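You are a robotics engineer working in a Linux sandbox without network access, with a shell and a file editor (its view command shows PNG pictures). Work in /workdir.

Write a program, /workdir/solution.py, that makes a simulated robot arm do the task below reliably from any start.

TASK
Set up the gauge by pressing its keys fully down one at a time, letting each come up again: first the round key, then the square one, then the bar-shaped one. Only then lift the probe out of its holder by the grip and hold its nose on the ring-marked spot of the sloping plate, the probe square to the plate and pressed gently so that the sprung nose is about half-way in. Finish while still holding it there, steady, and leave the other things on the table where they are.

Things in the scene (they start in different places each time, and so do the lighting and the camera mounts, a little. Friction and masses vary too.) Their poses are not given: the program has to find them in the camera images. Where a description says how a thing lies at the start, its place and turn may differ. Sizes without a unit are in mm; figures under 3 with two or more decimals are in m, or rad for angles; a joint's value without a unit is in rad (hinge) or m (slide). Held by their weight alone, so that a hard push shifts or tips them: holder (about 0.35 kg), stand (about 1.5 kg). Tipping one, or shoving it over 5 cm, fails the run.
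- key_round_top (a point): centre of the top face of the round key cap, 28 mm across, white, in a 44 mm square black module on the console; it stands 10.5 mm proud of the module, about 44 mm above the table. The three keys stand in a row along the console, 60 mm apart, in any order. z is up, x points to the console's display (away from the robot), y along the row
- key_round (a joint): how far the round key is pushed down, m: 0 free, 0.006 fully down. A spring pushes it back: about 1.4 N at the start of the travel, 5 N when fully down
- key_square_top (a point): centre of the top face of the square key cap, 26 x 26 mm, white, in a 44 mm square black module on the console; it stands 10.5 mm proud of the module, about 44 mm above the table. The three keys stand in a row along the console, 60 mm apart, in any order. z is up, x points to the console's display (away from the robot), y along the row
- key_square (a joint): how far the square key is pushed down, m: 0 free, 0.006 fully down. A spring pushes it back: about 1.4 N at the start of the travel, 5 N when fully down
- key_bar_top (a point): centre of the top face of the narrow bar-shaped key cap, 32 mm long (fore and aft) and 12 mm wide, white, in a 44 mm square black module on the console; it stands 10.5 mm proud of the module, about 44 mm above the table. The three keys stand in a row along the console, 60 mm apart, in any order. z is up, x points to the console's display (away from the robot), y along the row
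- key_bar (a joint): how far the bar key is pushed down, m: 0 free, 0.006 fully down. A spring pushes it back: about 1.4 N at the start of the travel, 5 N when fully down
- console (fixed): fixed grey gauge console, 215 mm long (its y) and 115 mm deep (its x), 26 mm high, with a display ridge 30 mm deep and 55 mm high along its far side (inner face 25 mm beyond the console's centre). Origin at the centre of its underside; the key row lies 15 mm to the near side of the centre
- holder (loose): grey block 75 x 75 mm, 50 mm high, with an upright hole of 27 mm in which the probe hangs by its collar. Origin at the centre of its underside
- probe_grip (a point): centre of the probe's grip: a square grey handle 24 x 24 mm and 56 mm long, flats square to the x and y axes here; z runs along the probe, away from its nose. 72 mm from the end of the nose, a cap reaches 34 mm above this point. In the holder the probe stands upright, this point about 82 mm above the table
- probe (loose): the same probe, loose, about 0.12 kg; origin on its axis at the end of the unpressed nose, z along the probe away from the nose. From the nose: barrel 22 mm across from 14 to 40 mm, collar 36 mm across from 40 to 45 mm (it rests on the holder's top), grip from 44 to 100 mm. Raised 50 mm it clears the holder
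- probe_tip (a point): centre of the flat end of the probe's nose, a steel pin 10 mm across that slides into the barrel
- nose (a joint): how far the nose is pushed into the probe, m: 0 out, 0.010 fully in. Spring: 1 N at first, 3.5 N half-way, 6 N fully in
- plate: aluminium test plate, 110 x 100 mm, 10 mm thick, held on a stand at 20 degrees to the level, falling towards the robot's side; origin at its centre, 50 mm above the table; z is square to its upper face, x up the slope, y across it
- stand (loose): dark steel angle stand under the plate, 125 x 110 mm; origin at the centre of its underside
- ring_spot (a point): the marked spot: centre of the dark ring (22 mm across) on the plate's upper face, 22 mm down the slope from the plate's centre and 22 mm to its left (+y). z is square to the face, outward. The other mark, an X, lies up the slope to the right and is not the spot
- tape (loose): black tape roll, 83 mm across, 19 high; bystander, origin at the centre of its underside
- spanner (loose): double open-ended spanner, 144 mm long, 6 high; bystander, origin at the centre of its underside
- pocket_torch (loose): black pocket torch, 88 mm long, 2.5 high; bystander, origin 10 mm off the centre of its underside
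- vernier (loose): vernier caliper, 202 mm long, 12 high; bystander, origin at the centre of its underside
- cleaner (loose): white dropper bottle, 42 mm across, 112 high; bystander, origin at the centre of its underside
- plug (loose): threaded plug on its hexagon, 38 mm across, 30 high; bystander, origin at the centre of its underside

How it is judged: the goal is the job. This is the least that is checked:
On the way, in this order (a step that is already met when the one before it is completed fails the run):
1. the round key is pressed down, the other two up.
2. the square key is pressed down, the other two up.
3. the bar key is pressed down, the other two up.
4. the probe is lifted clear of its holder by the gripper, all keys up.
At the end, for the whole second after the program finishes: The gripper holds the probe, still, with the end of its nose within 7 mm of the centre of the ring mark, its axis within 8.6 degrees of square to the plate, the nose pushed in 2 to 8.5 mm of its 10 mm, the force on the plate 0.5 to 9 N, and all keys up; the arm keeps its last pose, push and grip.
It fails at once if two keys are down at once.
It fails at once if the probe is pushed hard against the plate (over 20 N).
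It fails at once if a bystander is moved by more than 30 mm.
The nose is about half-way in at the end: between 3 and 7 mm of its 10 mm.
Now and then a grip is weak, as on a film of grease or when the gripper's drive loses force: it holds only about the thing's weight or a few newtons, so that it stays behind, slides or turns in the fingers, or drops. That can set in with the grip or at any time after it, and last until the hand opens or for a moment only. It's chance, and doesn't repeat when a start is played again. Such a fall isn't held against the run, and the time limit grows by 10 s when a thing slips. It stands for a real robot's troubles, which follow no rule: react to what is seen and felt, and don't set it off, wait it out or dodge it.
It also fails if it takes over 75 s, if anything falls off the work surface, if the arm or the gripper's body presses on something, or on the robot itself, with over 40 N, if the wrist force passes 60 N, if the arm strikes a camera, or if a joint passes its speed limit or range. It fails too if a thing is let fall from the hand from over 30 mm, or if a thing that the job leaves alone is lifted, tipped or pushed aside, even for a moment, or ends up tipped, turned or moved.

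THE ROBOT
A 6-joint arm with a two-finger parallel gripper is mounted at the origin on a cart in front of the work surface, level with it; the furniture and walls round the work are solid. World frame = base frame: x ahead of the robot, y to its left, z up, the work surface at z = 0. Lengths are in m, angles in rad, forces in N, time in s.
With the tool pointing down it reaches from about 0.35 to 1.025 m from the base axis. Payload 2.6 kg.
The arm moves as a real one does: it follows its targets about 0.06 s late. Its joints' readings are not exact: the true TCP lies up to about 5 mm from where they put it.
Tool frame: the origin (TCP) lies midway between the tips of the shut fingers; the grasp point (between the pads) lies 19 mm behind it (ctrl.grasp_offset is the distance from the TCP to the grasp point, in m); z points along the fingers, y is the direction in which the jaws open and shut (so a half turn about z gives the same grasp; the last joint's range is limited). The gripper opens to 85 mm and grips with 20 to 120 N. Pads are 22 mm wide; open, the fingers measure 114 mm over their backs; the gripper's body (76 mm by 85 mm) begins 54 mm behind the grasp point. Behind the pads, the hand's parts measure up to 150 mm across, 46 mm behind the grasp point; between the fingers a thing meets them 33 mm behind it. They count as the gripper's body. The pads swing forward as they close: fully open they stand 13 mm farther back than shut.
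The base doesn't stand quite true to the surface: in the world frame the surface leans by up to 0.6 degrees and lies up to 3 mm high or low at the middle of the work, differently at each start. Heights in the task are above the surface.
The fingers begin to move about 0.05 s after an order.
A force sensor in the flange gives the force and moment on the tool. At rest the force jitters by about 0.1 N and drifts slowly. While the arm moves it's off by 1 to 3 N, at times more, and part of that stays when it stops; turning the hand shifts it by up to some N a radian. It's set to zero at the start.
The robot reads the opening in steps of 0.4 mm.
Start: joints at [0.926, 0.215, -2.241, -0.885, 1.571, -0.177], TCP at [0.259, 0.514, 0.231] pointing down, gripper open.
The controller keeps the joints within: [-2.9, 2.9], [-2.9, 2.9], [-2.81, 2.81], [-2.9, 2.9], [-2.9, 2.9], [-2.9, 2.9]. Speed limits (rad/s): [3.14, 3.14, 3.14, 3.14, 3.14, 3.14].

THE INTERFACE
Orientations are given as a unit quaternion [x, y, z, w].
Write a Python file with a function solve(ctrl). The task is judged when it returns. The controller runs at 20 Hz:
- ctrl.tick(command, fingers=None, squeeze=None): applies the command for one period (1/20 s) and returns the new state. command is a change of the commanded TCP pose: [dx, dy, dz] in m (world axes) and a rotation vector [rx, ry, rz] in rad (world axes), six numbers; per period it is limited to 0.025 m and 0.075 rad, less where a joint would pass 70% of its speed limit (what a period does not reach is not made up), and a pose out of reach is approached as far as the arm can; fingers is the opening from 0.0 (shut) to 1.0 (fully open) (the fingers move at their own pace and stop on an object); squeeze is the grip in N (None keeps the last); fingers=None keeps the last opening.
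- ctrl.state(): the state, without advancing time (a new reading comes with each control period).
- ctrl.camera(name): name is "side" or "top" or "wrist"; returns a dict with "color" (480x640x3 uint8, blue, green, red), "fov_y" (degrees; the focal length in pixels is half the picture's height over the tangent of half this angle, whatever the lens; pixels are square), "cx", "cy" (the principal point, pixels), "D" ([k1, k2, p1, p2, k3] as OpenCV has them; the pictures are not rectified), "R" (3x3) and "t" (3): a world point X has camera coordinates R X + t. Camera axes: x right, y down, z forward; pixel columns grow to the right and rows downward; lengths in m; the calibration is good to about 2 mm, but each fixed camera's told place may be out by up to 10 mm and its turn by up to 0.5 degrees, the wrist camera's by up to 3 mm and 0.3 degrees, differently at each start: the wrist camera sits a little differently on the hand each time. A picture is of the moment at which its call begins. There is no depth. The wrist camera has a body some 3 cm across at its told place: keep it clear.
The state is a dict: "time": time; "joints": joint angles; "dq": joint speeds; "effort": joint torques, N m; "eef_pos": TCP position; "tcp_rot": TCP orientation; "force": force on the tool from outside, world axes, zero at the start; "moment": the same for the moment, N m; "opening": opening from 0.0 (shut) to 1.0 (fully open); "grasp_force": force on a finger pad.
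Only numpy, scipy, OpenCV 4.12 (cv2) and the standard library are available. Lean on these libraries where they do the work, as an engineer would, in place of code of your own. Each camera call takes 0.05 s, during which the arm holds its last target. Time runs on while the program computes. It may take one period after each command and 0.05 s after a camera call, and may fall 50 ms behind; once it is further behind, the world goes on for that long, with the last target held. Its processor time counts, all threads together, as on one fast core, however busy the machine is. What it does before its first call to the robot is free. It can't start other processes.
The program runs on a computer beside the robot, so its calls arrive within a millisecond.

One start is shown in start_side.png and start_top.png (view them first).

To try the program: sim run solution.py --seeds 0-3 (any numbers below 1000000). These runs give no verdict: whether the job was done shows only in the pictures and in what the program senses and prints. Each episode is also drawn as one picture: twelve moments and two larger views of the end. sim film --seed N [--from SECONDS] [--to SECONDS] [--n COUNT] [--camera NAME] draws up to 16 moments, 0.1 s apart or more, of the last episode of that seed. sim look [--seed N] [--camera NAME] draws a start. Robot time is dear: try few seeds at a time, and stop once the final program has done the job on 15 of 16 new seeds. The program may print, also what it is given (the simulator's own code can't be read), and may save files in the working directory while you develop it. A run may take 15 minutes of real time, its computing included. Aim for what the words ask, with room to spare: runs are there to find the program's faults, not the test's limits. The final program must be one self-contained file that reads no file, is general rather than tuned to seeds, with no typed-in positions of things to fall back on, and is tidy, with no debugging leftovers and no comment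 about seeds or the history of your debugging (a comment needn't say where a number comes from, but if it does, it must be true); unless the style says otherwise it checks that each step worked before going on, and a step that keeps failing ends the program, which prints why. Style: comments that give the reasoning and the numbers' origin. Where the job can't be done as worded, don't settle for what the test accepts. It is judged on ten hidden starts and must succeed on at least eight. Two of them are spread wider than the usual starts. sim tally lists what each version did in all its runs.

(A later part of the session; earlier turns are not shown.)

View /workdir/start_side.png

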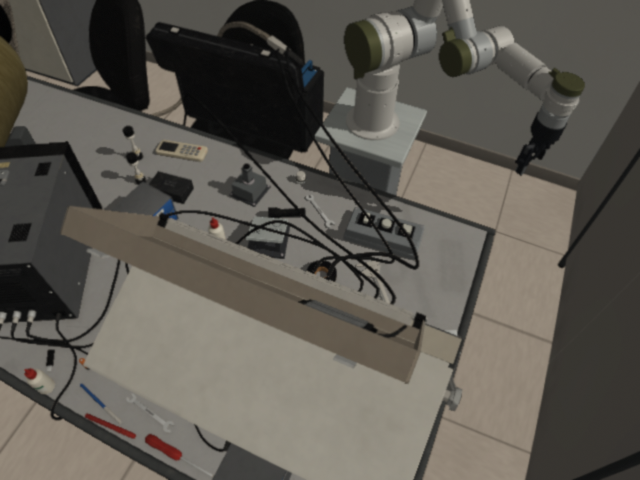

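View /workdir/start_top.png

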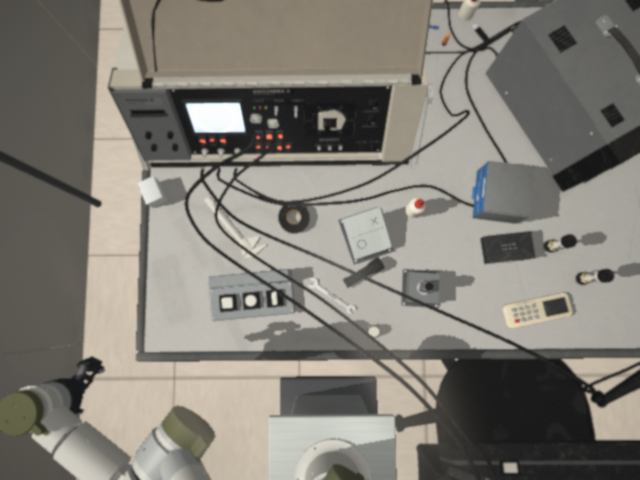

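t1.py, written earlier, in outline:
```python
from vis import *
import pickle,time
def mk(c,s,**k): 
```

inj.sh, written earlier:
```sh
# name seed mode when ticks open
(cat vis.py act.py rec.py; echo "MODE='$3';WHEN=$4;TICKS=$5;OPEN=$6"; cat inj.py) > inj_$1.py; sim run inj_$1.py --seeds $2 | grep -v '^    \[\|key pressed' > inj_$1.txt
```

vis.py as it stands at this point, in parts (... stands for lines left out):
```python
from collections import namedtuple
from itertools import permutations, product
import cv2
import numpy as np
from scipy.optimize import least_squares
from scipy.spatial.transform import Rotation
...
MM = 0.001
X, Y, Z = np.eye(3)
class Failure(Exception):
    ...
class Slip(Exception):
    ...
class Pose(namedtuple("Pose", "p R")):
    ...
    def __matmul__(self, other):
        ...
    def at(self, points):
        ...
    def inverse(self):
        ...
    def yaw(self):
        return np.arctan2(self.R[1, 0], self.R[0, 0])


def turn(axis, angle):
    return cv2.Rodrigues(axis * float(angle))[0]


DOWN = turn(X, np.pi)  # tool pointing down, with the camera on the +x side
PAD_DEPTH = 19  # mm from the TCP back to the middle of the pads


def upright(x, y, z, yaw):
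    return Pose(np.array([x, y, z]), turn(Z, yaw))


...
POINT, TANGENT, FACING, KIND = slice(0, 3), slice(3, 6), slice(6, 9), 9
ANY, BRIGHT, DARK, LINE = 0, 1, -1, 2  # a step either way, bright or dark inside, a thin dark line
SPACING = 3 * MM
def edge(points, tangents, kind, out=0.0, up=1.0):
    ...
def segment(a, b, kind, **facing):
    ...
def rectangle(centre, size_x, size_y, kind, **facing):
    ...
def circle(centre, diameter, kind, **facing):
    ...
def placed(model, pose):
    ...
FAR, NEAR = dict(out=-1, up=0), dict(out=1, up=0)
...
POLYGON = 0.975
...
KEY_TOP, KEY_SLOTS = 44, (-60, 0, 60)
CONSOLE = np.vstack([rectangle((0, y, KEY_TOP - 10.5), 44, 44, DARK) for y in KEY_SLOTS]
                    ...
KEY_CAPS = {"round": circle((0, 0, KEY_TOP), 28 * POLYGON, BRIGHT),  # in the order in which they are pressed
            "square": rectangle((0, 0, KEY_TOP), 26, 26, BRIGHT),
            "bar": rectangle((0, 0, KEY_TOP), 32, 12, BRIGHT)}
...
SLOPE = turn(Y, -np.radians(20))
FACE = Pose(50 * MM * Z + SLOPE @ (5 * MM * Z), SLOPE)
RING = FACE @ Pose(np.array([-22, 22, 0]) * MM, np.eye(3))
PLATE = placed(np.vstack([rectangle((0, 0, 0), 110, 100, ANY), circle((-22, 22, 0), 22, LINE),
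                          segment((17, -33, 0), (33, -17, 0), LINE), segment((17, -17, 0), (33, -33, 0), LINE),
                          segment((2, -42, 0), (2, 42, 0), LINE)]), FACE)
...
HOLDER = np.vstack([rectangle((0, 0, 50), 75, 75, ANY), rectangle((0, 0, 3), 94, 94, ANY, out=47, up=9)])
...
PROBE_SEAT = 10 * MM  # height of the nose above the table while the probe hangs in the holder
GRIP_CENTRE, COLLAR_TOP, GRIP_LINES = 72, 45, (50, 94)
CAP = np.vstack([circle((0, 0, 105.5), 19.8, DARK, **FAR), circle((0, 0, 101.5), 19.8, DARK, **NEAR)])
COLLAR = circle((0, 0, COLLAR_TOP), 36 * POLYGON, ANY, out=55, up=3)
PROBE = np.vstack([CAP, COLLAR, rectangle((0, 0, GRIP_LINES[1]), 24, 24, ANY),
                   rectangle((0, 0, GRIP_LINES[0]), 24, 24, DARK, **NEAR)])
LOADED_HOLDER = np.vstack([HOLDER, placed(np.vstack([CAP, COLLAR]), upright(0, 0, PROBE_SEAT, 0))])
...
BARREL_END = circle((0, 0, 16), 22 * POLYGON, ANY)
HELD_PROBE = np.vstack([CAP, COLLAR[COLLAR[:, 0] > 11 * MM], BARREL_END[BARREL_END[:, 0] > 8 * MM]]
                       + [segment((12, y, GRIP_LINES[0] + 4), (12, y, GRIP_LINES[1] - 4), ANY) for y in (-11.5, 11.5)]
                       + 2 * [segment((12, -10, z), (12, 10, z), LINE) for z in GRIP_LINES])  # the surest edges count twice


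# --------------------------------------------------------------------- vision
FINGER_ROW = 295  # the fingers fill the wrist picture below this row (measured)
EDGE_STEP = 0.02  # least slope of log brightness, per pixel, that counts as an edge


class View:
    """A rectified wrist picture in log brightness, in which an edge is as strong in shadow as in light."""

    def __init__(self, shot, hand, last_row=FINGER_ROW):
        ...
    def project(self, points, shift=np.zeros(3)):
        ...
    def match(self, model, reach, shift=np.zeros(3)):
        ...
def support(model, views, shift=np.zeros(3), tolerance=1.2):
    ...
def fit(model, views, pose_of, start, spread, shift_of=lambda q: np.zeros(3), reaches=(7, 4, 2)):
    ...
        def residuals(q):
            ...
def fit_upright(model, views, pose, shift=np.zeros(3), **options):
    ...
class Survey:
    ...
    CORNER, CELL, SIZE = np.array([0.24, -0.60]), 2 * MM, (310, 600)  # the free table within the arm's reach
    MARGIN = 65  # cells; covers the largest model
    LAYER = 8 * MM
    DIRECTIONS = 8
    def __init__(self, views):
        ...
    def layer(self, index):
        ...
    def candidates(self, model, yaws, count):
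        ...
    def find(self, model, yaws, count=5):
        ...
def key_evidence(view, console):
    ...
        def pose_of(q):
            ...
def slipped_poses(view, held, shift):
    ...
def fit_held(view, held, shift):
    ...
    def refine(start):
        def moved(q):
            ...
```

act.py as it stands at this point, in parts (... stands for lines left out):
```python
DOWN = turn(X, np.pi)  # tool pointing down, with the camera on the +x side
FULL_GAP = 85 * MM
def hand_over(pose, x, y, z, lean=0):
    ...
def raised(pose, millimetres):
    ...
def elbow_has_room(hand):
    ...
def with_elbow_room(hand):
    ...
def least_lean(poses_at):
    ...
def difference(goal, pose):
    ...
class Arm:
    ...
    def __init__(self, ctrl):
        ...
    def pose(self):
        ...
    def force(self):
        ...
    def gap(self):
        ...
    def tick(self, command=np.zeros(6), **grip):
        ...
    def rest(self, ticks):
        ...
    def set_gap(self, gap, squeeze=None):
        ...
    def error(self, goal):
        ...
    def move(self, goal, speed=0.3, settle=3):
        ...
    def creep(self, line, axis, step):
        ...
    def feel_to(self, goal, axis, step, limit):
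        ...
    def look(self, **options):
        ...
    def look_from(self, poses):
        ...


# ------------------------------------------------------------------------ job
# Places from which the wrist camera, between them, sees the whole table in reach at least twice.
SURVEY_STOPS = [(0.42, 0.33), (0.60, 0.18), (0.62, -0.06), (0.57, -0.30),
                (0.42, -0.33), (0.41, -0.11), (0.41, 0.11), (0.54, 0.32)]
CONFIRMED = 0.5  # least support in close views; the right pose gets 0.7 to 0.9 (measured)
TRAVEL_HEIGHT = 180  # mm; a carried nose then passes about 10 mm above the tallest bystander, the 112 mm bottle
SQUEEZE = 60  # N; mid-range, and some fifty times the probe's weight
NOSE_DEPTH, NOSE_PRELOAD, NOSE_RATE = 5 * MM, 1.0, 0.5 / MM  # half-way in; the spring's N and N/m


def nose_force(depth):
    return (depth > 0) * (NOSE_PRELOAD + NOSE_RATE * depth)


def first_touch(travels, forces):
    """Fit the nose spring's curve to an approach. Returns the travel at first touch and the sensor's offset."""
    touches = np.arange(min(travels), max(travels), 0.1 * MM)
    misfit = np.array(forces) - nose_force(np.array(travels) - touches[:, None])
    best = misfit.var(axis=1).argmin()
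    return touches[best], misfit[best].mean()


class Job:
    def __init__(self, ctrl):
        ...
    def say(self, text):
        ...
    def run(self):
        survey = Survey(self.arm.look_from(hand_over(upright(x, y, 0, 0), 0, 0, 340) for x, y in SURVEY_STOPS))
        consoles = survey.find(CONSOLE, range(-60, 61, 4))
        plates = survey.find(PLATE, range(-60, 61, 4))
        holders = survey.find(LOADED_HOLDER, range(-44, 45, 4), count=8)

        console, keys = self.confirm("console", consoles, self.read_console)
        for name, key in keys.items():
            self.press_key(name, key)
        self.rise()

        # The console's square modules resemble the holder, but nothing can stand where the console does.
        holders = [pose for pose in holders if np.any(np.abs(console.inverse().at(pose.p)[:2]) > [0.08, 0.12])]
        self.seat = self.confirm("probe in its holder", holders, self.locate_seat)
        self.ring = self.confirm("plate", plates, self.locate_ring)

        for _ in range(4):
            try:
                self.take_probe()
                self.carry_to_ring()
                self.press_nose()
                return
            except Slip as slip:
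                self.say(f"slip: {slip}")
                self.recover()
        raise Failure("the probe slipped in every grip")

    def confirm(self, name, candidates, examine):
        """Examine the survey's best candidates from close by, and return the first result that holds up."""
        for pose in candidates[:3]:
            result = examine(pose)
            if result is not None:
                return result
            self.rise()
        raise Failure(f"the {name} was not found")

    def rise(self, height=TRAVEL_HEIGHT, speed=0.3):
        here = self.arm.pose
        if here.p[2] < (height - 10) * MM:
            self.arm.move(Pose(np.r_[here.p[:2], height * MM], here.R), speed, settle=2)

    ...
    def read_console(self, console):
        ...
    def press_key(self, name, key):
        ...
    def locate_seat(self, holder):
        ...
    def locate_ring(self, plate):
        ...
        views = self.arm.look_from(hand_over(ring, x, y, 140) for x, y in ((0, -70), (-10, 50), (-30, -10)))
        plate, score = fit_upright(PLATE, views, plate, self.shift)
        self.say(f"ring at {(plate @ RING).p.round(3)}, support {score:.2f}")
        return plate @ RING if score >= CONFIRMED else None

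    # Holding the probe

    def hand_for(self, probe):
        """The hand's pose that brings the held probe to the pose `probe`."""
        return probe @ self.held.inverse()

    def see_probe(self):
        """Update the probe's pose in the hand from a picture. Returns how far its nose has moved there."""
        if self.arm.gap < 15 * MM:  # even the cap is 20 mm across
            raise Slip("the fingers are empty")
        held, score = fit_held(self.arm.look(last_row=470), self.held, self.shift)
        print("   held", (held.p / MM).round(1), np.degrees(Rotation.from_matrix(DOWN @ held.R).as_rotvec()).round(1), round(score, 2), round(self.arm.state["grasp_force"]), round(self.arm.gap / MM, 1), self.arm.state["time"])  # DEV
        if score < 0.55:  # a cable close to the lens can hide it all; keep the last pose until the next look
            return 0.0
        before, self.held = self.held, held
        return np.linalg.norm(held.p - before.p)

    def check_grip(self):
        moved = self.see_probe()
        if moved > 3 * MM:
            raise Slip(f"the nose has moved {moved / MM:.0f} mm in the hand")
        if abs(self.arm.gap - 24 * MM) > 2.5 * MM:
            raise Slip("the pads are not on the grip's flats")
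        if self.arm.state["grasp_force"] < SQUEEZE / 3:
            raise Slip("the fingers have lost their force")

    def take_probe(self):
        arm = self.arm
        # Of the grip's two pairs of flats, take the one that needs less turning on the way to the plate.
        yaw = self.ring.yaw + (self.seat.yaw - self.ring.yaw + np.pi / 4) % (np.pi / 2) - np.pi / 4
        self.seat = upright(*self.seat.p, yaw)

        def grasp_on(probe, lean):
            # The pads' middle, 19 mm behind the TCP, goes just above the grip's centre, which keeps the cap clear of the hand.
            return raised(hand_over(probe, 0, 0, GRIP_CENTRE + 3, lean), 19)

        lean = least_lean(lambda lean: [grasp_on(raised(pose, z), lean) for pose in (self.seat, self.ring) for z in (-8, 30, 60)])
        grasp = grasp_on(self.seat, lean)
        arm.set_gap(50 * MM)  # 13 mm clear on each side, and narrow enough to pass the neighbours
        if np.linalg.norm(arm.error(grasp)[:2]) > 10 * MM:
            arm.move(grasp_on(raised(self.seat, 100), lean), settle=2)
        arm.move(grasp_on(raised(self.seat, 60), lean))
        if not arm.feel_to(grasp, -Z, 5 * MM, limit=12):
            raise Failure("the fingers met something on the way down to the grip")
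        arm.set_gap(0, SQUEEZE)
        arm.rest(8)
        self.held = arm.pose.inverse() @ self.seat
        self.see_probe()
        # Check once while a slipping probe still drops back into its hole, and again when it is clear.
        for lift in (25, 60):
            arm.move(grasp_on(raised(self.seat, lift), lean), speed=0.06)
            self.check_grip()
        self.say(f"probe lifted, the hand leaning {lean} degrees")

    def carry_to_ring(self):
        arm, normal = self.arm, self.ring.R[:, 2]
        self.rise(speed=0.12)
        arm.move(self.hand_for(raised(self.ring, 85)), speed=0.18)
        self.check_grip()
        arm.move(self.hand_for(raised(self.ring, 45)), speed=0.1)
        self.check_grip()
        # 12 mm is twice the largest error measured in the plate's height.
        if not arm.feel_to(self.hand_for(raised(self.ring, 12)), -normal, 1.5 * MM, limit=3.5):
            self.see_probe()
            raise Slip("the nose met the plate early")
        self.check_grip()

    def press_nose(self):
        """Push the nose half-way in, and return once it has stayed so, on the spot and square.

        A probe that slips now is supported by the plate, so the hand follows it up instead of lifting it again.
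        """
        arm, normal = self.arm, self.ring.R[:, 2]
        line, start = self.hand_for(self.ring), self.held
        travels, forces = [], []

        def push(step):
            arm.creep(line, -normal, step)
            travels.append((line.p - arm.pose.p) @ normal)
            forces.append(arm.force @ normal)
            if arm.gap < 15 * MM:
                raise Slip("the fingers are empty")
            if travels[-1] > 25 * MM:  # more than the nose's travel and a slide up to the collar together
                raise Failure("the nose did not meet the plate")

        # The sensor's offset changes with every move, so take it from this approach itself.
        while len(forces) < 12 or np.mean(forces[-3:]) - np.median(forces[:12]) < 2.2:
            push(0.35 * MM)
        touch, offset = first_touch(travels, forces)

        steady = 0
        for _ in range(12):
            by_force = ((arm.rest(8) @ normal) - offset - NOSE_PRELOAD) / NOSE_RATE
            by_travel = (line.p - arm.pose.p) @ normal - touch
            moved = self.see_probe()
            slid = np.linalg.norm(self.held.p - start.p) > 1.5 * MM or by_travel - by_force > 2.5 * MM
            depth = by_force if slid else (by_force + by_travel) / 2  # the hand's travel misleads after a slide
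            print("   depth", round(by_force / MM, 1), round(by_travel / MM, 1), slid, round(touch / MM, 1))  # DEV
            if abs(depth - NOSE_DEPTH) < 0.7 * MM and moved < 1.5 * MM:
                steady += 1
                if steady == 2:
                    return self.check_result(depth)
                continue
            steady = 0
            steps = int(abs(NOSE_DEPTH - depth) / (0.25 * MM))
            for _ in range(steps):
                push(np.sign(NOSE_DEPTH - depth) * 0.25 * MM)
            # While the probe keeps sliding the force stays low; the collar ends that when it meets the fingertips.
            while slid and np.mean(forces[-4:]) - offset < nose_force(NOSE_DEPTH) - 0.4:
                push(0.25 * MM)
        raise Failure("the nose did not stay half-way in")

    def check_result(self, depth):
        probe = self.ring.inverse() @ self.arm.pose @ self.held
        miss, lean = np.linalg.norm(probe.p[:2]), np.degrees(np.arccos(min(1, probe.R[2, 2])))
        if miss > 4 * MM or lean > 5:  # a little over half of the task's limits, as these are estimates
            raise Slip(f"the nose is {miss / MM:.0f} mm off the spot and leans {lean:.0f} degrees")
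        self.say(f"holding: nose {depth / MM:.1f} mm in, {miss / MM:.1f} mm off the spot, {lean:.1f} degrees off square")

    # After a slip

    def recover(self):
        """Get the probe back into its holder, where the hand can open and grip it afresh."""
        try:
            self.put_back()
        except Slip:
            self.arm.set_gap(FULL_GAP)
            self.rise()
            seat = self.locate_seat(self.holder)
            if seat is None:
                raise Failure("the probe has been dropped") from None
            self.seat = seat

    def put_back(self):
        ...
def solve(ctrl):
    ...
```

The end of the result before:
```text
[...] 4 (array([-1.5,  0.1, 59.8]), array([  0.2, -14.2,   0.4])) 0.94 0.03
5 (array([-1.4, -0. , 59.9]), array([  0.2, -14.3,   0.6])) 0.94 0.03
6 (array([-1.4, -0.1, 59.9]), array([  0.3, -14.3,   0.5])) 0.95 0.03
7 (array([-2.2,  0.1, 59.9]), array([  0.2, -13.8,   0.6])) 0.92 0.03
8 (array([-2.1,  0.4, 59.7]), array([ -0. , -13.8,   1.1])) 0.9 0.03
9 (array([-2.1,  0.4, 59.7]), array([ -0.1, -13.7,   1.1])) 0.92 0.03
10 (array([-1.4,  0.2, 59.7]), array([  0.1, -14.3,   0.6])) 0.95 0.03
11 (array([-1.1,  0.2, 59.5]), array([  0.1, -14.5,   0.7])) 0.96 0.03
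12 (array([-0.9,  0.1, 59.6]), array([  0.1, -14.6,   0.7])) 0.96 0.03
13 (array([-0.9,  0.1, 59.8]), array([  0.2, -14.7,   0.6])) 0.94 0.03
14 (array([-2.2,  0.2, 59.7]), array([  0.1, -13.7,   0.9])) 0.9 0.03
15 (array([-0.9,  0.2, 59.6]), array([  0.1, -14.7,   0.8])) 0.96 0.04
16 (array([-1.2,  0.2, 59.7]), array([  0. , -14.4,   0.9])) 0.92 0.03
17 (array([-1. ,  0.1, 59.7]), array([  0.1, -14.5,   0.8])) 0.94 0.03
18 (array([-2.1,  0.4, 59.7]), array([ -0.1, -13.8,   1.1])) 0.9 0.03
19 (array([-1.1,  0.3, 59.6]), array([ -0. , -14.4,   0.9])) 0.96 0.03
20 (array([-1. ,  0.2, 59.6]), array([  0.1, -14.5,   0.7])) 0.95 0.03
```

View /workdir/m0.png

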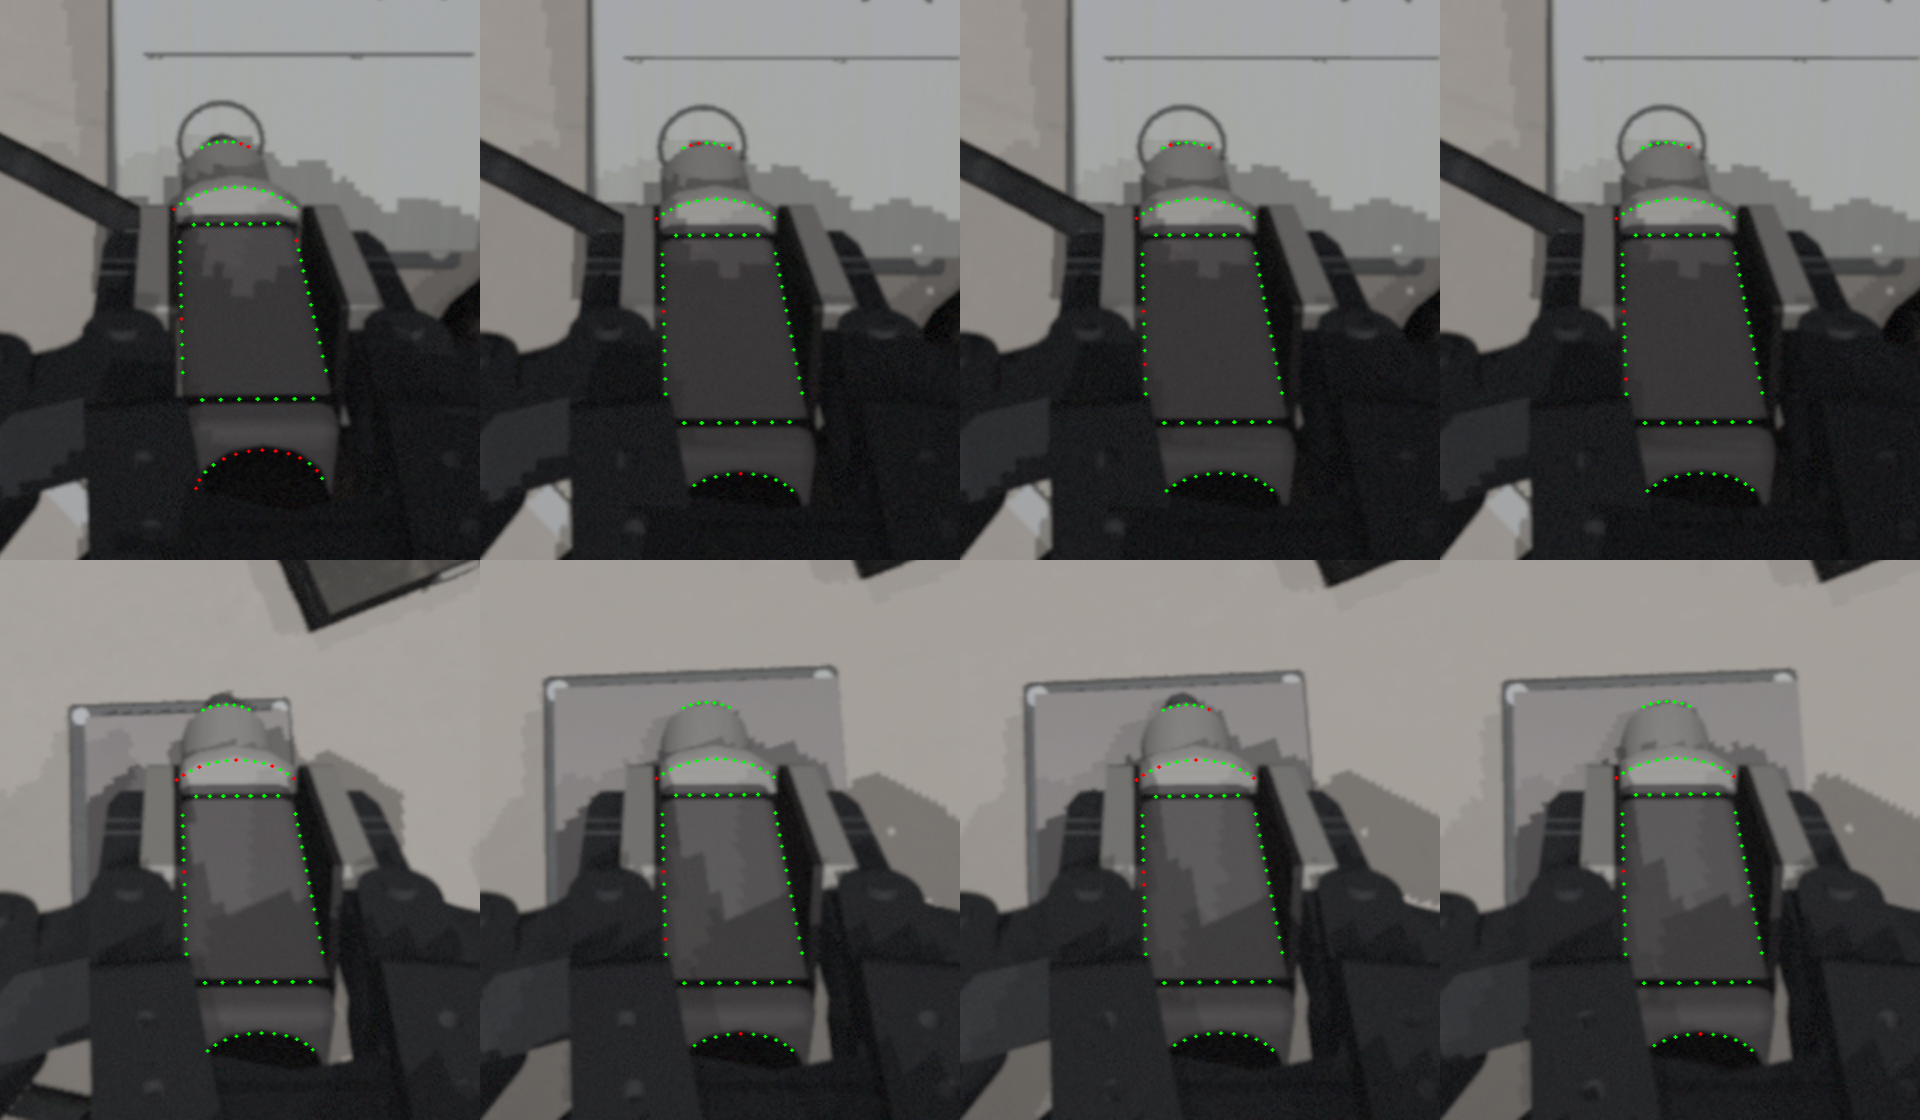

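```bash
cd /workdir; python3 - <<'E'
s=open('act.py').read()
def rep(a,b):
    global s
    assert s.count(a)==1,a
    s=s.replace(a,b)
def between(a,b,new):
    global s
    i=s.index(a);j=s.index(b,i);s=s[:i]+new+s[j:]
rep("DOWN = turn(X, np.pi)  # tool pointing down, with the camera on the +x side\n","")
between("        for _ in range(4):\n            try:","    def confirm",'''        for slips in range(4):
            try:
                if self.held is None:
                    self.take_probe()
                self.carry_to_ring()
                self.press_nose()
                return
            except Slip as slip:
                self.say(f"slip: {slip}")
                # One slip may have been for a moment only. A second shows a grip that has to be made afresh.
                if slips or not self.can_carry_on():
                    self.release_into_holder()
        raise Failure("the probe slipped again and again")

''')
between("    def see_probe","    def take_probe",'''    def see_probe(self):
        """Update the probe's pose in the hand from a picture. Returns how far it has moved there, or nan if unseen."""
        if self.arm.gap < EMPTY_GAP:
            raise Slip("the fingers are empty")
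        held = fit_held(self.arm.look(last_row=PALM_ROW), self.held, self.shift)
        print("   held", None if held is None else ((held.p / MM).round(1).tolist(), np.degrees(Rotation.from_matrix(DOWN @ held.R).as_rotvec()).round(1).tolist()), round(fit_held.score, 2), round(self.arm.state["grasp_force"]), round(self.arm.gap / MM, 1), self.arm.state["time"])  # DEV
        if held is None:  # a cable close to the lens can hide it; the last pose stands until the next look
            return np.nan
        before, self.held = self.held, held
        return displacement(before, held)

    def grip_is_firm(self):
        """Whether the pads are on the grip's flats, 24 mm apart, and still pressing."""
        return abs(self.arm.gap - 24 * MM) < 2.5 * MM and self.arm.state["grasp_force"] > SQUEEZE / 3

    def check_grip(self):
        moved = self.see_probe()
        if moved > 3 * MM:  # from picture to picture the fit wanders by about 1 mm
            raise Slip(f"the probe has moved {moved / MM:.0f} mm in the hand")
        if not self.grip_is_firm():
            raise Slip("the pads have lost their hold on the grip")

''')
rep('''            # The pads' middle, 19 mm behind the TCP, goes just above the grip's centre, which keeps the cap clear of the hand.
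            return raised(hand_over(probe, 0, 0, GRIP_CENTRE + 3, lean), 19)''','''            # The pads' middle goes just above the grip's centre, which keeps the cap clear of the hand.
            return raised(hand_over(probe, 0, 0, GRIP_CENTRE + 3, lean), PAD_DEPTH)''')
between("    def carry_to_ring","    def press_nose",'''    def carry_to_ring(self):
        arm, normal = self.arm, self.ring.R[:, 2]
        if np.linalg.norm((self.probe.p - self.ring.p)[:2]) > 50 * MM:
            self.lift_nose()
            arm.move(self.hand_for(raised(self.ring, 85)), speed=0.18)  # high enough for the longest slide, 50 mm
            self.check_grip()
        arm.move(self.hand_for(raised(self.ring, 45)), speed=0.1)
        self.check_grip()
        # 12 mm leaves room for the plate's height as seen, good to 3 mm (measured), and for a run-up without contact.
        if not arm.feel_to(self.hand_for(raised(self.ring, 12)), -normal, 1.5 * MM, limit=3.5):
            raise Slip("the nose met the plate early")
        self.check_grip()

''')
rep('''            if arm.gap < 15 * MM:
''','''            if arm.gap < EMPTY_GAP:
''')
rep('raise Failure("the nose did not meet the plate")','raise Slip("the nose finds nothing to push against")')
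between("            slid = np.linalg","            if abs(depth",'''            slid = displacement(start, self.held) > 2 * MM or (np.isnan(moved) and by_travel - by_force > 2.5 * MM)
            # The hand's travel is the surer measure, as the force drifts, but it means nothing after a slide.
            depth = by_force if slid else by_travel + np.clip((by_force - by_travel) / 2, -1 * MM, 1 * MM)
            print("   depth", round(by_force / MM, 1), round(by_travel / MM, 1), slid, round(touch / MM, 1))  # DEV
''')
rep("and moved < 1.5 * MM:\n                steady","and not moved > 2 * MM:\n                steady")
rep("probe = self.ring.inverse() @ self.arm.pose @ self.held","probe = self.ring.inverse() @ self.probe")
rep('''    def hand_for(self''','''    @property
    def probe(self):
        return self.arm.pose @ self.held

    def hand_for(self''')
rep('''    def see_probe(self)''','''    def lift_nose(self):
        self.rise(CARRY_HEIGHT + (self.arm.pose.p[2] - self.probe.p[2]) / MM, speed=0.12)

    def see_probe(self)''')
rep("TRAVEL_HEIGHT = 180  # mm; a carried nose then passes about 10 mm above the tallest bystander, the 112 mm bottle","""TRAVEL_HEIGHT = 180  # mm, of the TCP; well above the standing probe, 116 mm
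CARRY_HEIGHT = 125  # mm, of the nose; the tallest bystander is the 112 mm bottle
EMPTY_GAP = 15 * MM  # even the probe's cap holds the fingers 20 mm apart""")
rep("if here.p[2] < (height - 10) * MM:","if here.p[2] < (height - 3) * MM:")
rep('''def first_touch''','''def displacement(before, after):
    """How far the end of the probe that moved more has moved between two poses."""
    ends = np.array([[0, 0, 0], [0, 0, 106 * MM]])
    return np.linalg.norm(after.at(ends) - before.at(ends), axis=1).max()


def first_touch''')
between("    def recover","def solve",'''    def can_carry_on(self):
        """Whether the probe, as it now sits in the hand, can still be brought to the spot.

        Over the holder it is quicker and surer to put it back.
        """
        if not self.grip_is_firm() or np.isnan(self.see_probe()):
            return False
        pads = self.held.inverse().at(-PAD_DEPTH * MM * Z) / MM
        return (np.linalg.norm((self.probe.p - self.holder.p)[:2]) > 30 * MM
                and abs(pads[0]) < 8 and pads[2] < GRIP_LINES[1]  # the pads' middle is still on the grip
                and all(elbow_has_room(self.hand_for(raised(self.ring, z))) for z in (-8, 45)))

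    def release_into_holder(self):
        """End with the hand open and the probe hanging in its holder, ready to be gripped afresh."""
        try:
            self.put_back()
        except Slip:
            self.arm.set_gap(FULL_GAP)
            self.rise()
            self.seat = self.locate_seat(self.holder)
            if self.seat is None:
                raise Failure("the probe fell from the fingers and is not in its holder") from None
        self.held = None

    def put_back(self):
        arm = self.arm
        hole = upright(*self.holder.p[:2], self.seat.p[2], self.seat.yaw)
        self.see_probe()
        if np.linalg.norm((self.probe.p - hole.p)[:2]) > 15 * MM:
            self.lift_nose()
            arm.move(self.hand_for(Pose(np.r_[hole.p[:2], CARRY_HEIGHT * MM], hole.R)), speed=0.15)
            self.see_probe()
        for _ in range(3):
            if self.probe.p[2] > hole.p[2] + 30 * MM:  # the barrel is out of the hole, which is only 5 mm wider: aim it
                for _ in range(3):
                    arm.move(self.hand_for(raised(hole, 50)), speed=0.1)
                    if not self.see_probe() > 2 * MM:
                        break
            arm.feel_to(self.hand_for(hole), -Z, 2 * MM, limit=5)
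            self.see_probe()
            if self.probe.p[2] < hole.p[2] + 8 * MM:
                self.seat = upright(*self.probe.p[:2], hole.p[2], hole.yaw)
                arm.set_gap(50 * MM)
                arm.rest(6)
                self.say("probe put back")
                return
            arm.move(self.hand_for(raised(hole, 50)), speed=0.08)
        raise Failure("the probe would not go back into its holder")


''')
rep('''        if np.linalg.norm(arm.error(grasp)[:2]) > 10 * MM:
            arm.move(grasp_on(raised(self.seat, 100), lean), settle=2)
        arm.move(grasp_on(raised(self.seat, 60), lean))
''','''        if np.linalg.norm(arm.error(grasp)[:2]) > 30 * MM:
            arm.move(grasp_on(raised(self.seat, 100), lean), settle=2)
        elif arm.pose.p[2] < grasp.p[2] + 55 * MM:  # the open fingers are still round the probe: leave it straight upwards
            self.rise(grasp.p[2] / MM + 60)
        arm.move(grasp_on(raised(self.seat, 60), lean))
''')
rep('''        if not self.grip_is_firm() or np.isnan(self.see_probe()):''','''        if not self.grip_is_firm() or np.isnan(self.see_probe()):''')
open('act.py','w').write(s)
s=open('vis.py').read()
rep("FINGER_ROW = 295  # the fingers fill the wrist picture below this row (measured)","FINGER_ROW, PALM_ROW = 295, 445  # rows of the wrist picture below which the fingers and the palm hide things (measured)")
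s='''"""Press the gauge's keys in order, then hold the probe on the ring mark of the sloping plate.

Everything is found with the wrist camera, by fitting edge models of the things to several pictures at once,
because hanging cables and the arm's shadow spoil any single one. Heights that matter to the millimetre, the
keys' stops and the plate's face, are found by touch. The probe is watched in the hand, so that a slip is
made good.
"""
'''+s
open('vis.py','w').write(s)
E
cat > t7.py <<'E'
from t1 import *
import glob
for f in sorted(glob.glob('data/[ri]_*.pkl')):
    D=pickle.load(open(f,'rb'));W=[w for w in D['w'] if .2<w[1]['opening']<.32]
    held=Pose(np.array([-.001,0,.0585]),DOWN);o=[]
    for w in W:
        v=mk(*w,last_row=445);h=fit_held(v,held,np.zeros(3))
        o.append('%.2f/%s'%(fit_held.score,'-' if h is None else '%.1f'%(1e3*np.linalg.norm(h.at([[0,0,0],[0,0,.106]])-held.at([[0,0,0],[0,0,.106]]),axis=1).max())))
        if h is not None: held=h
    print(f[5:14],*o)
E
python3 t7.py
sh inj.sh c 22 open 185 2 24.6;sh inj.sh e 24 open 205 1 24.3; sh inj.sh f 117 open 25 5 30; cat inj_[cef].txt
```

```text
i_2196461 0.76/4.0 0.90/26.4 0.90/0.1 0.90/0.1 0.81/26.0 0.88/0.6 0.90/0.7 0.89/0.3 0.93/0.2 0.90/0.1 0.92/0.5 0.96/0.1 0.93/0.1
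i_2197812 0.90/3.3 0.95/0.2 0.97/0.1 0.90/11.8 0.90/0.2 0.93/0.4 0.94/0.1 0.90/0.2 0.90/11.9 0.95/0.2 0.95/0.1 0.93/0.3 0.93/0.1 0.92/0.1 0.93/0.0 0.93/0.0 0.92/0.0
i_2199590 0.89/1.9 0.94/0.1 0.97/0.4 0.93/0.2 0.92/0.1 0.88/0.2 0.81/17.8 0.90/10.8 0.93/0.4 0.93/0.3 0.94/0.1 0.92/0.8 0.90/0.3 0.92/0.1 0.96/0.8 0.96/0.3 0.96/0.2 0.94/0.3 0.90/1.3 0.96/1.3 0.92/0.3 0.94/0.2 0.90/1.1 0.96/0.9 0.95/0.2
i_2200607 0.89/2.4 0.94/0.2 0.96/0.1
r_2186682 0.91/3.9 0.92/0.5 0.95/0.3 0.97/0.2 0.95/0.1
r_2186694 0.74/3.6 0.82/0.5 0.82/1.4 0.96/0.1 0.97/0.2
r_2186709 0.89/4.1 0.94/0.3 0.95/0.2 0.91/0.2 0.87/0.3
r_2191304 0.90/2.1 0.97/0.1 0.99/0.2 0.90/0.3 0.90/1.0 0.91/0.1 0.94/0.2 0.94/0.2 0.93/0.1
r_2191332 0.87/3.2 0.90/0.4 0.91/0.2 0.91/0.6 0.90/0.5 0.93/0.2 0.91/0.2 0.93/0.0 0.93/0.0
r_2191348 0.87/4.2 0.93/0.2 0.93/0.0 0.87/0.3 0.86/0.3 0.91/0.5 0.90/0.2 0.87/0.2 0.85/0.0
r_2191374 0.87/3.9 0.89/0.8 0.90/0.1 0.89/0.3 0.91/0.3 0.92/0.0 0.90/0.1 0.94/0.0 0.92/0.0
r_2192211 0.88/2.1 0.92/0.2 0.92/0.0 0.94/0.2 0.92/0.2 0.92/0.1 0.94/0.1 0.92/0.2 0.94/0.0
r_2192231 0.90/2.8 0.95/0.1 0.95/0.0 0.87/0.4 0.82/0.4 0.87/1.0 0.90/0.2 0.85/0.1 0.87/0.0
r_2194850 0.90/2.9 0.95/0.0 0.96/0.0 0.96/0.4 0.97/0.2 0.94/0.4 0.93/0.2 0.93/0.1 0.92/0.1
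r_2194872 0.85/2.0 0.92/0.4 0.87/0.4 0.87/0.8 0.84/0.3 0.68/0.6 0.64/0.6 0.64/0.2 0.64/0.1
r_2194893 0.81/14.2 0.83/0.4 0.80/0.2 0.88/0.3 0.86/0.1 0.86/0.2 0.89/0.2 0.88/0.0 0.88/0.1
r_2195042 0.80/2.6 0.90/0.3 0.90/0.2 0.87/0.4 0.83/0.1 0.86/0.1 0.88/0.0 0.88/0.1 0.87/0.1
seed 22: ran (79.77 s, 1.92 s of it while the program computed)
  peaks (forces smoothed over 0.04 s; joint_speed as a share of its limit): {'wrist_N': 14.32, 'joint_speed': 0.57}
  printed:
     13.7 s  console at [ 0.406  0.254 -0.008], support 0.96, key order leads by 2.8
     30.0 s  probe at [ 0.47  -0.327  0.007], support 0.90 and 0.80, camera off by [-0.6  1. ] mm
     33.9 s  ring at [ 0.551 -0.03   0.039], support 0.86
       held ([-1.1, -0.6, 59.1], [0.3, 0.2, 0.9]) 0.9 60 23.4 37.3333
       held ([-0.9, -0.6, 59.1], [0.3, 0.2, 0.9]) 0.94 60 23.4 38.1333
       held ([-0.9, -0.7, 58.7], [0.3, 0.2, 0.9]) 0.97 60 23.4 39.0833
     39.1 s  probe lifted, the hand leaning 0 degrees
       held ([-0.9, -0.6, 58.6], [0.3, 0.3, 0.8]) 0.92 60 23.4 41.9333
       held ([-1.0, -0.7, 58.6], [0.3, 0.4, 0.7]) 0.92 60 23.4 42.7333
       held ([-0.9, -0.6, 58.3], [0.2, 0.4, 0.6]) 0.89 60 23.4 44.1833
       held ([-1.7, 0.2, 59.5], [0.1, -13.6, 0.6]) 0.92 59 22.7 46.6833
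       depth 1.9 3.2 True -1.8
       held ([-2.0, 0.1, 59.5], [0.2, -13.5, 0.8]) 0.89 59 22.7 47.9083
       depth 4.6 6.7 True -1.8
       held ([-2.0, -0.0, 59.6], [0.3, -13.5, 0.7]) 0.93 59 22.7 48.3583
       depth 4.1 6.7 True -1.8
       held ([-1.8, -0.1, 59.6], [0.3, -13.7, 0.7]) 0.92 59 22.7 48.9583
       depth 5.7 7.4 True -1.8
       held ([-1.8, -0.1, 59.6], [0.3, -13.7, 0.7]) 0.92 59 22.7 49.4083
       depth 5.5 7.4 True -1.8
     49.4 s  slip: the nose is 1 mm off the spot and leans 14 degrees
       held ([-1.8, -0.0, 59.6], [0.3, -13.7, 0.6]) 0.92 59 22.7 49.4083
       held ([-1.8, -0.0, 59.6], [0.3, -13.7, 0.8]) 0.92 59 22.7 49.4083
       held ([-2.2, 0.0, 59.0], [0.2, -13.0, 0.8]) 0.95 59 22.7 52.9583
       held ([-2.2, -0.0, 58.8], [0.2, -12.9, 0.9]) 0.96 59 22.7 54.0083
       held ([-2.3, 0.1, 58.7], [0.0, -12.7, 0.8]) 0.89 59 22.7 55.7083
     56.1 s  probe put back
       held ([0.7, -0.9, 59.0], [0.4, 0.3, 1.5]) 0.91 60 23.1 59.2083
       held ([-0.0, -0.9, 60.1], [0.4, 0.8, 1.7]) 0.96 13 23.8 60.0083
     60.0 s  slip: the pads have lost their hold on the grip
       held ([-1.3, -1.0, 63.2], [0.5, 1.8, 1.7]) 0.93 13 23.8 60.0083
       held ([-2.0, -1.2, 66.4], [0.5, 1.9, 1.3]) 0.92 13 23.8 60.8583
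     61.3 s  probe put back
       held ([-0.2, -0.7, 59.1], [0.3, 0.2, 0.9]) 0.9 60 23.4 63.8583
       held ([-1.1, -0.9, 84.6], [0.4, 0.3, 2.0]) 0.9 6 23.8 64.6583
     64.7 s  slip: the probe has moved 26 mm in the hand
       held ([-1.2, -0.9, 84.5], [0.4, 0.3, 2.0]) 0.9 6 23.8 64.6583
       held ([-1.1, -0.9, 84.5], [0.4, 0.3, 2.1]) 0.9 7 23.8 64.9667
     65.4 s  probe put back
       held ([0.1, -0.9, 59.2], [0.4, 0.3, 1.1]) 0.9 60 23.4 67.9167
       held ([0.3, -1.0, 59.1], [0.5, 0.2, 1.3]) 0.94 60 23.4 68.7167
       held ([0.4, -0.8, 58.6], [0.4, 0.4, 1.4]) 0.93 60 23.4 69.6667
     69.7 s  probe lifted, the hand leaning 0 degrees
       held ([0.3, -0.8, 58.7], [0.4, 0.4, 1.0]) 0.92 60 23.4 72.5167
       held ([0.3, -0.8, 58.6], [0.4, 0.5, 1.0]) 0.9 60 23.4 73.3167
       held ([0.4, -0.8, 58.4], [0.4, 0.4, 0.9]) 0.87 60 23.4 74.7667
       held ([0.3, -0.9, 58.7], [0.4, 0.4, 0.9]) 0.9 60 23.4 77.2667
       depth 3.7 3.4 False -2.1
       held ([0.3, -0.8, 58.8], [0.3, 0.4, 0.9]) 0.89 60 23.4 77.9667
       depth 4.7 4.7 False -2.1
       held ([0.3, -0.8, 58.8], [0.3, 0.4, 0.9]) 0.89 60 23.4 78.4167
       depth 5.0 4.7 False -2.1
     78.4 s  holding: nose 4.8 mm in, 0.2 mm off the spot, 0.1 degrees off square
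    data/i_2204175.pkl
seed 22 drawn, picture: /workdir/pics/film_22_22.png
1 run
seed 24: ran (57.35 s, 1.95 s of it while the program computed)
  peaks (forces smoothed over 0.04 s; joint_speed as a share of its limit): {'wrist_N': 15.27, 'joint_speed': 0.46}
  printed:
     13.6 s  console at [ 0.475  0.34  -0.005], support 0.94, key order leads by 2.6
     29.5 s  probe at [ 0.431 -0.218  0.003], support 0.80 and 0.74, camera off by [-3.6  4.1] mm
     33.1 s  ring at [0.614 0.057 0.04 ], support 0.76
       held ([0.1, -0.7, 57.6], [0.6, -0.3, 0.2]) 0.91 60 23.4 36.5333
       held ([0.3, -0.9, 57.3], [0.7, -0.3, 0.5]) 0.99 60 23.4 37.3333
       held ([0.2, -0.9, 57.6], [0.7, -0.4, 0.6]) 0.99 60 23.4 38.2833
     38.3 s  probe lifted, the hand leaning 0 degrees
       held ([0.0, -0.9, 57.6], [0.8, -0.3, 0.3]) 0.95 60 23.4 41.1833
       held ([-0.1, -0.8, 57.6], [0.7, -0.2, 0.2]) 0.96 60 23.4 41.9333
       held ([-0.0, -0.7, 57.4], [0.6, -0.2, 0.3]) 0.97 60 23.4 43.4333
       held ([0.0, -0.7, 57.4], [0.6, -0.2, 0.3]) 0.99 60 23.4 45.8333
       depth 1.9 2.3 False -1.6
       held ([-0.5, -0.2, 52.9], [0.4, -2.2, 0.4]) 0.95 60 23.1 46.8333
       depth 2.3 5.4 True -1.6
       held ([-0.5, -0.3, 52.8], [0.5, -2.2, 0.3]) 0.95 60 23.1 48.75
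       depth 5.8 11.9 True -1.6
       held ([-0.5, -0.3, 52.8], [0.5, -2.2, 0.3]) 0.95 61 23.4 49.35
       depth 5.9 11.9 True -1.6
       held ([-0.5, -0.3, 52.7], [0.5, -2.2, 0.3]) 0.94 61 23.1 49.95
       depth 3.5 10.0 True -1.6
       held ([-0.5, -0.3, 52.7], [0.5, -2.1, 0.3]) 0.95 61 23.1 51.0
       depth 6.6 13.6 True -1.6
       held ([-0.6, -0.3, 52.6], [0.5, -2.1, 0.3]) 0.96 61 23.4 51.75
       depth 6.6 13.2 True -1.6
       held ([-0.4, -0.4, 52.7], [0.5, -2.2, 0.2]) 0.96 61 23.4 52.5
       depth 3.4 9.8 True -1.6
       held ([-0.5, -0.3, 52.8], [0.4, -2.2, 0.4]) 0.96 61 23.1 53.45
       depth 5.5 12.7 True -1.6
       held ([-0.6, -0.2, 52.8], [0.4, -2.1, 0.4]) 0.95 61 23.1 53.9
       depth 6.4 13.0 True -1.6
       held ([-0.6, -0.2, 52.7], [0.4, -2.1, 0.4]) 0.94 61 23.1 54.6
       depth 6.6 13.0 True -1.6
       held ([-0.4, -0.3, 52.7], [0.4, -2.2, 0.4]) 0.97 61 23.1 55.35
       depth 3.5 10.1 True -1.6
     56.0 s  giving up: the nose did not stay half-way in
    data/i_2205488.pkl
seed 24 drawn, picture: /workdir/pics/film_23_24.png
1 run
seed 117: ran (55.83 s, 1.82 s of it while the program computed)
  peaks (forces smoothed over 0.04 s; joint_speed as a share of its limit): {'wrist_N': 24.57, 'joint_speed': 0.52}
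  printed:
     13.6 s  console at [ 0.386  0.309 -0.006], support 0.82, key order leads by 2.2
     29.3 s  probe at [ 0.474 -0.205  0.004], support 0.82 and 0.80, camera off by [-2.4  1.1] mm
     32.5 s  ring at [ 0.492 -0.011  0.04 ], support 0.80
       held ([10.5, -1.1, 57.3], [0.3, -9.9, 0.5]) 0.8 60 23.1 36.25
       held ([10.7, -1.1, 57.6], [0.3, -10.2, 0.9]) 0.84 59 23.1 37.05
       held ([16.0, -3.4, 90.5], [1.6, -10.0, 1.3]) 0.88 60 22.3 38.05
     38.0 s  slip: the probe has moved 33 mm in the hand
       held ([16.0, -3.4, 90.4], [1.6, -10.0, 1.5]) 0.88 60 22.3 38.05
       held ([15.9, -3.4, 90.5], [1.6, -9.9, 1.7]) 0.88 60 22.3 38.05
       held ([15.9, -3.6, 90.2], [1.7, -9.8, 1.5]) 0.87 63 22.3 38.625
       held ([15.9, -3.5, 89.9], [1.6, -9.8, 1.7]) 0.89 60 22.3 39.725
       held ([15.9, -3.6, 90.0], [1.7, -9.8, 1.8]) 0.81 60 22.3 41.425
     41.8 s  probe put back
       held ([14.0, -1.2, 56.4], [0.3, -10.0, 1.1]) 0.84 60 23.4 44.275
       held ([14.0, -1.2, 56.4], [0.3, -10.0, 1.1]) 0.85 59 23.4 45.075
       held ([14.1, -1.3, 56.4], [0.4, -10.1, 1.4]) 0.85 59 23.4 46.025
     46.0 s  probe lifted, the hand leaning 10 degrees
       held ([14.1, -1.3, 56.1], [0.4, -10.0, 1.5]) 0.95 59 23.4 48.375
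       held ([14.0, -1.2, 56.3], [0.3, -10.0, 1.5]) 0.95 59 23.4 49.175
       held ([14.0, -1.2, 56.5], [0.3, -10.0, 1.6]) 0.94 59 23.4 50.625
       held ([14.1, -1.3, 56.6], [0.4, -10.2, 1.5]) 0.96 59 23.4 53.225
       depth 3.3 3.1 False -0.5
       held ([14.1, -1.3, 56.6], [0.4, -10.2, 1.5]) 0.95 59 23.4 54.025
       depth 5.0 4.9 False -0.5
       held ([14.1, -1.3, 56.6], [0.4, -10.2, 1.5]) 0.95 59 23.4 54.475
       depth 5.1 4.9 False -0.5
     54.5 s  holding: nose 5.0 mm in, 0.2 mm off the spot, 0.2 degrees off square
    data/i_2206547.pkl
seed 117 drawn, picture: /workdir/pics/film_24_117.png
1 run
```

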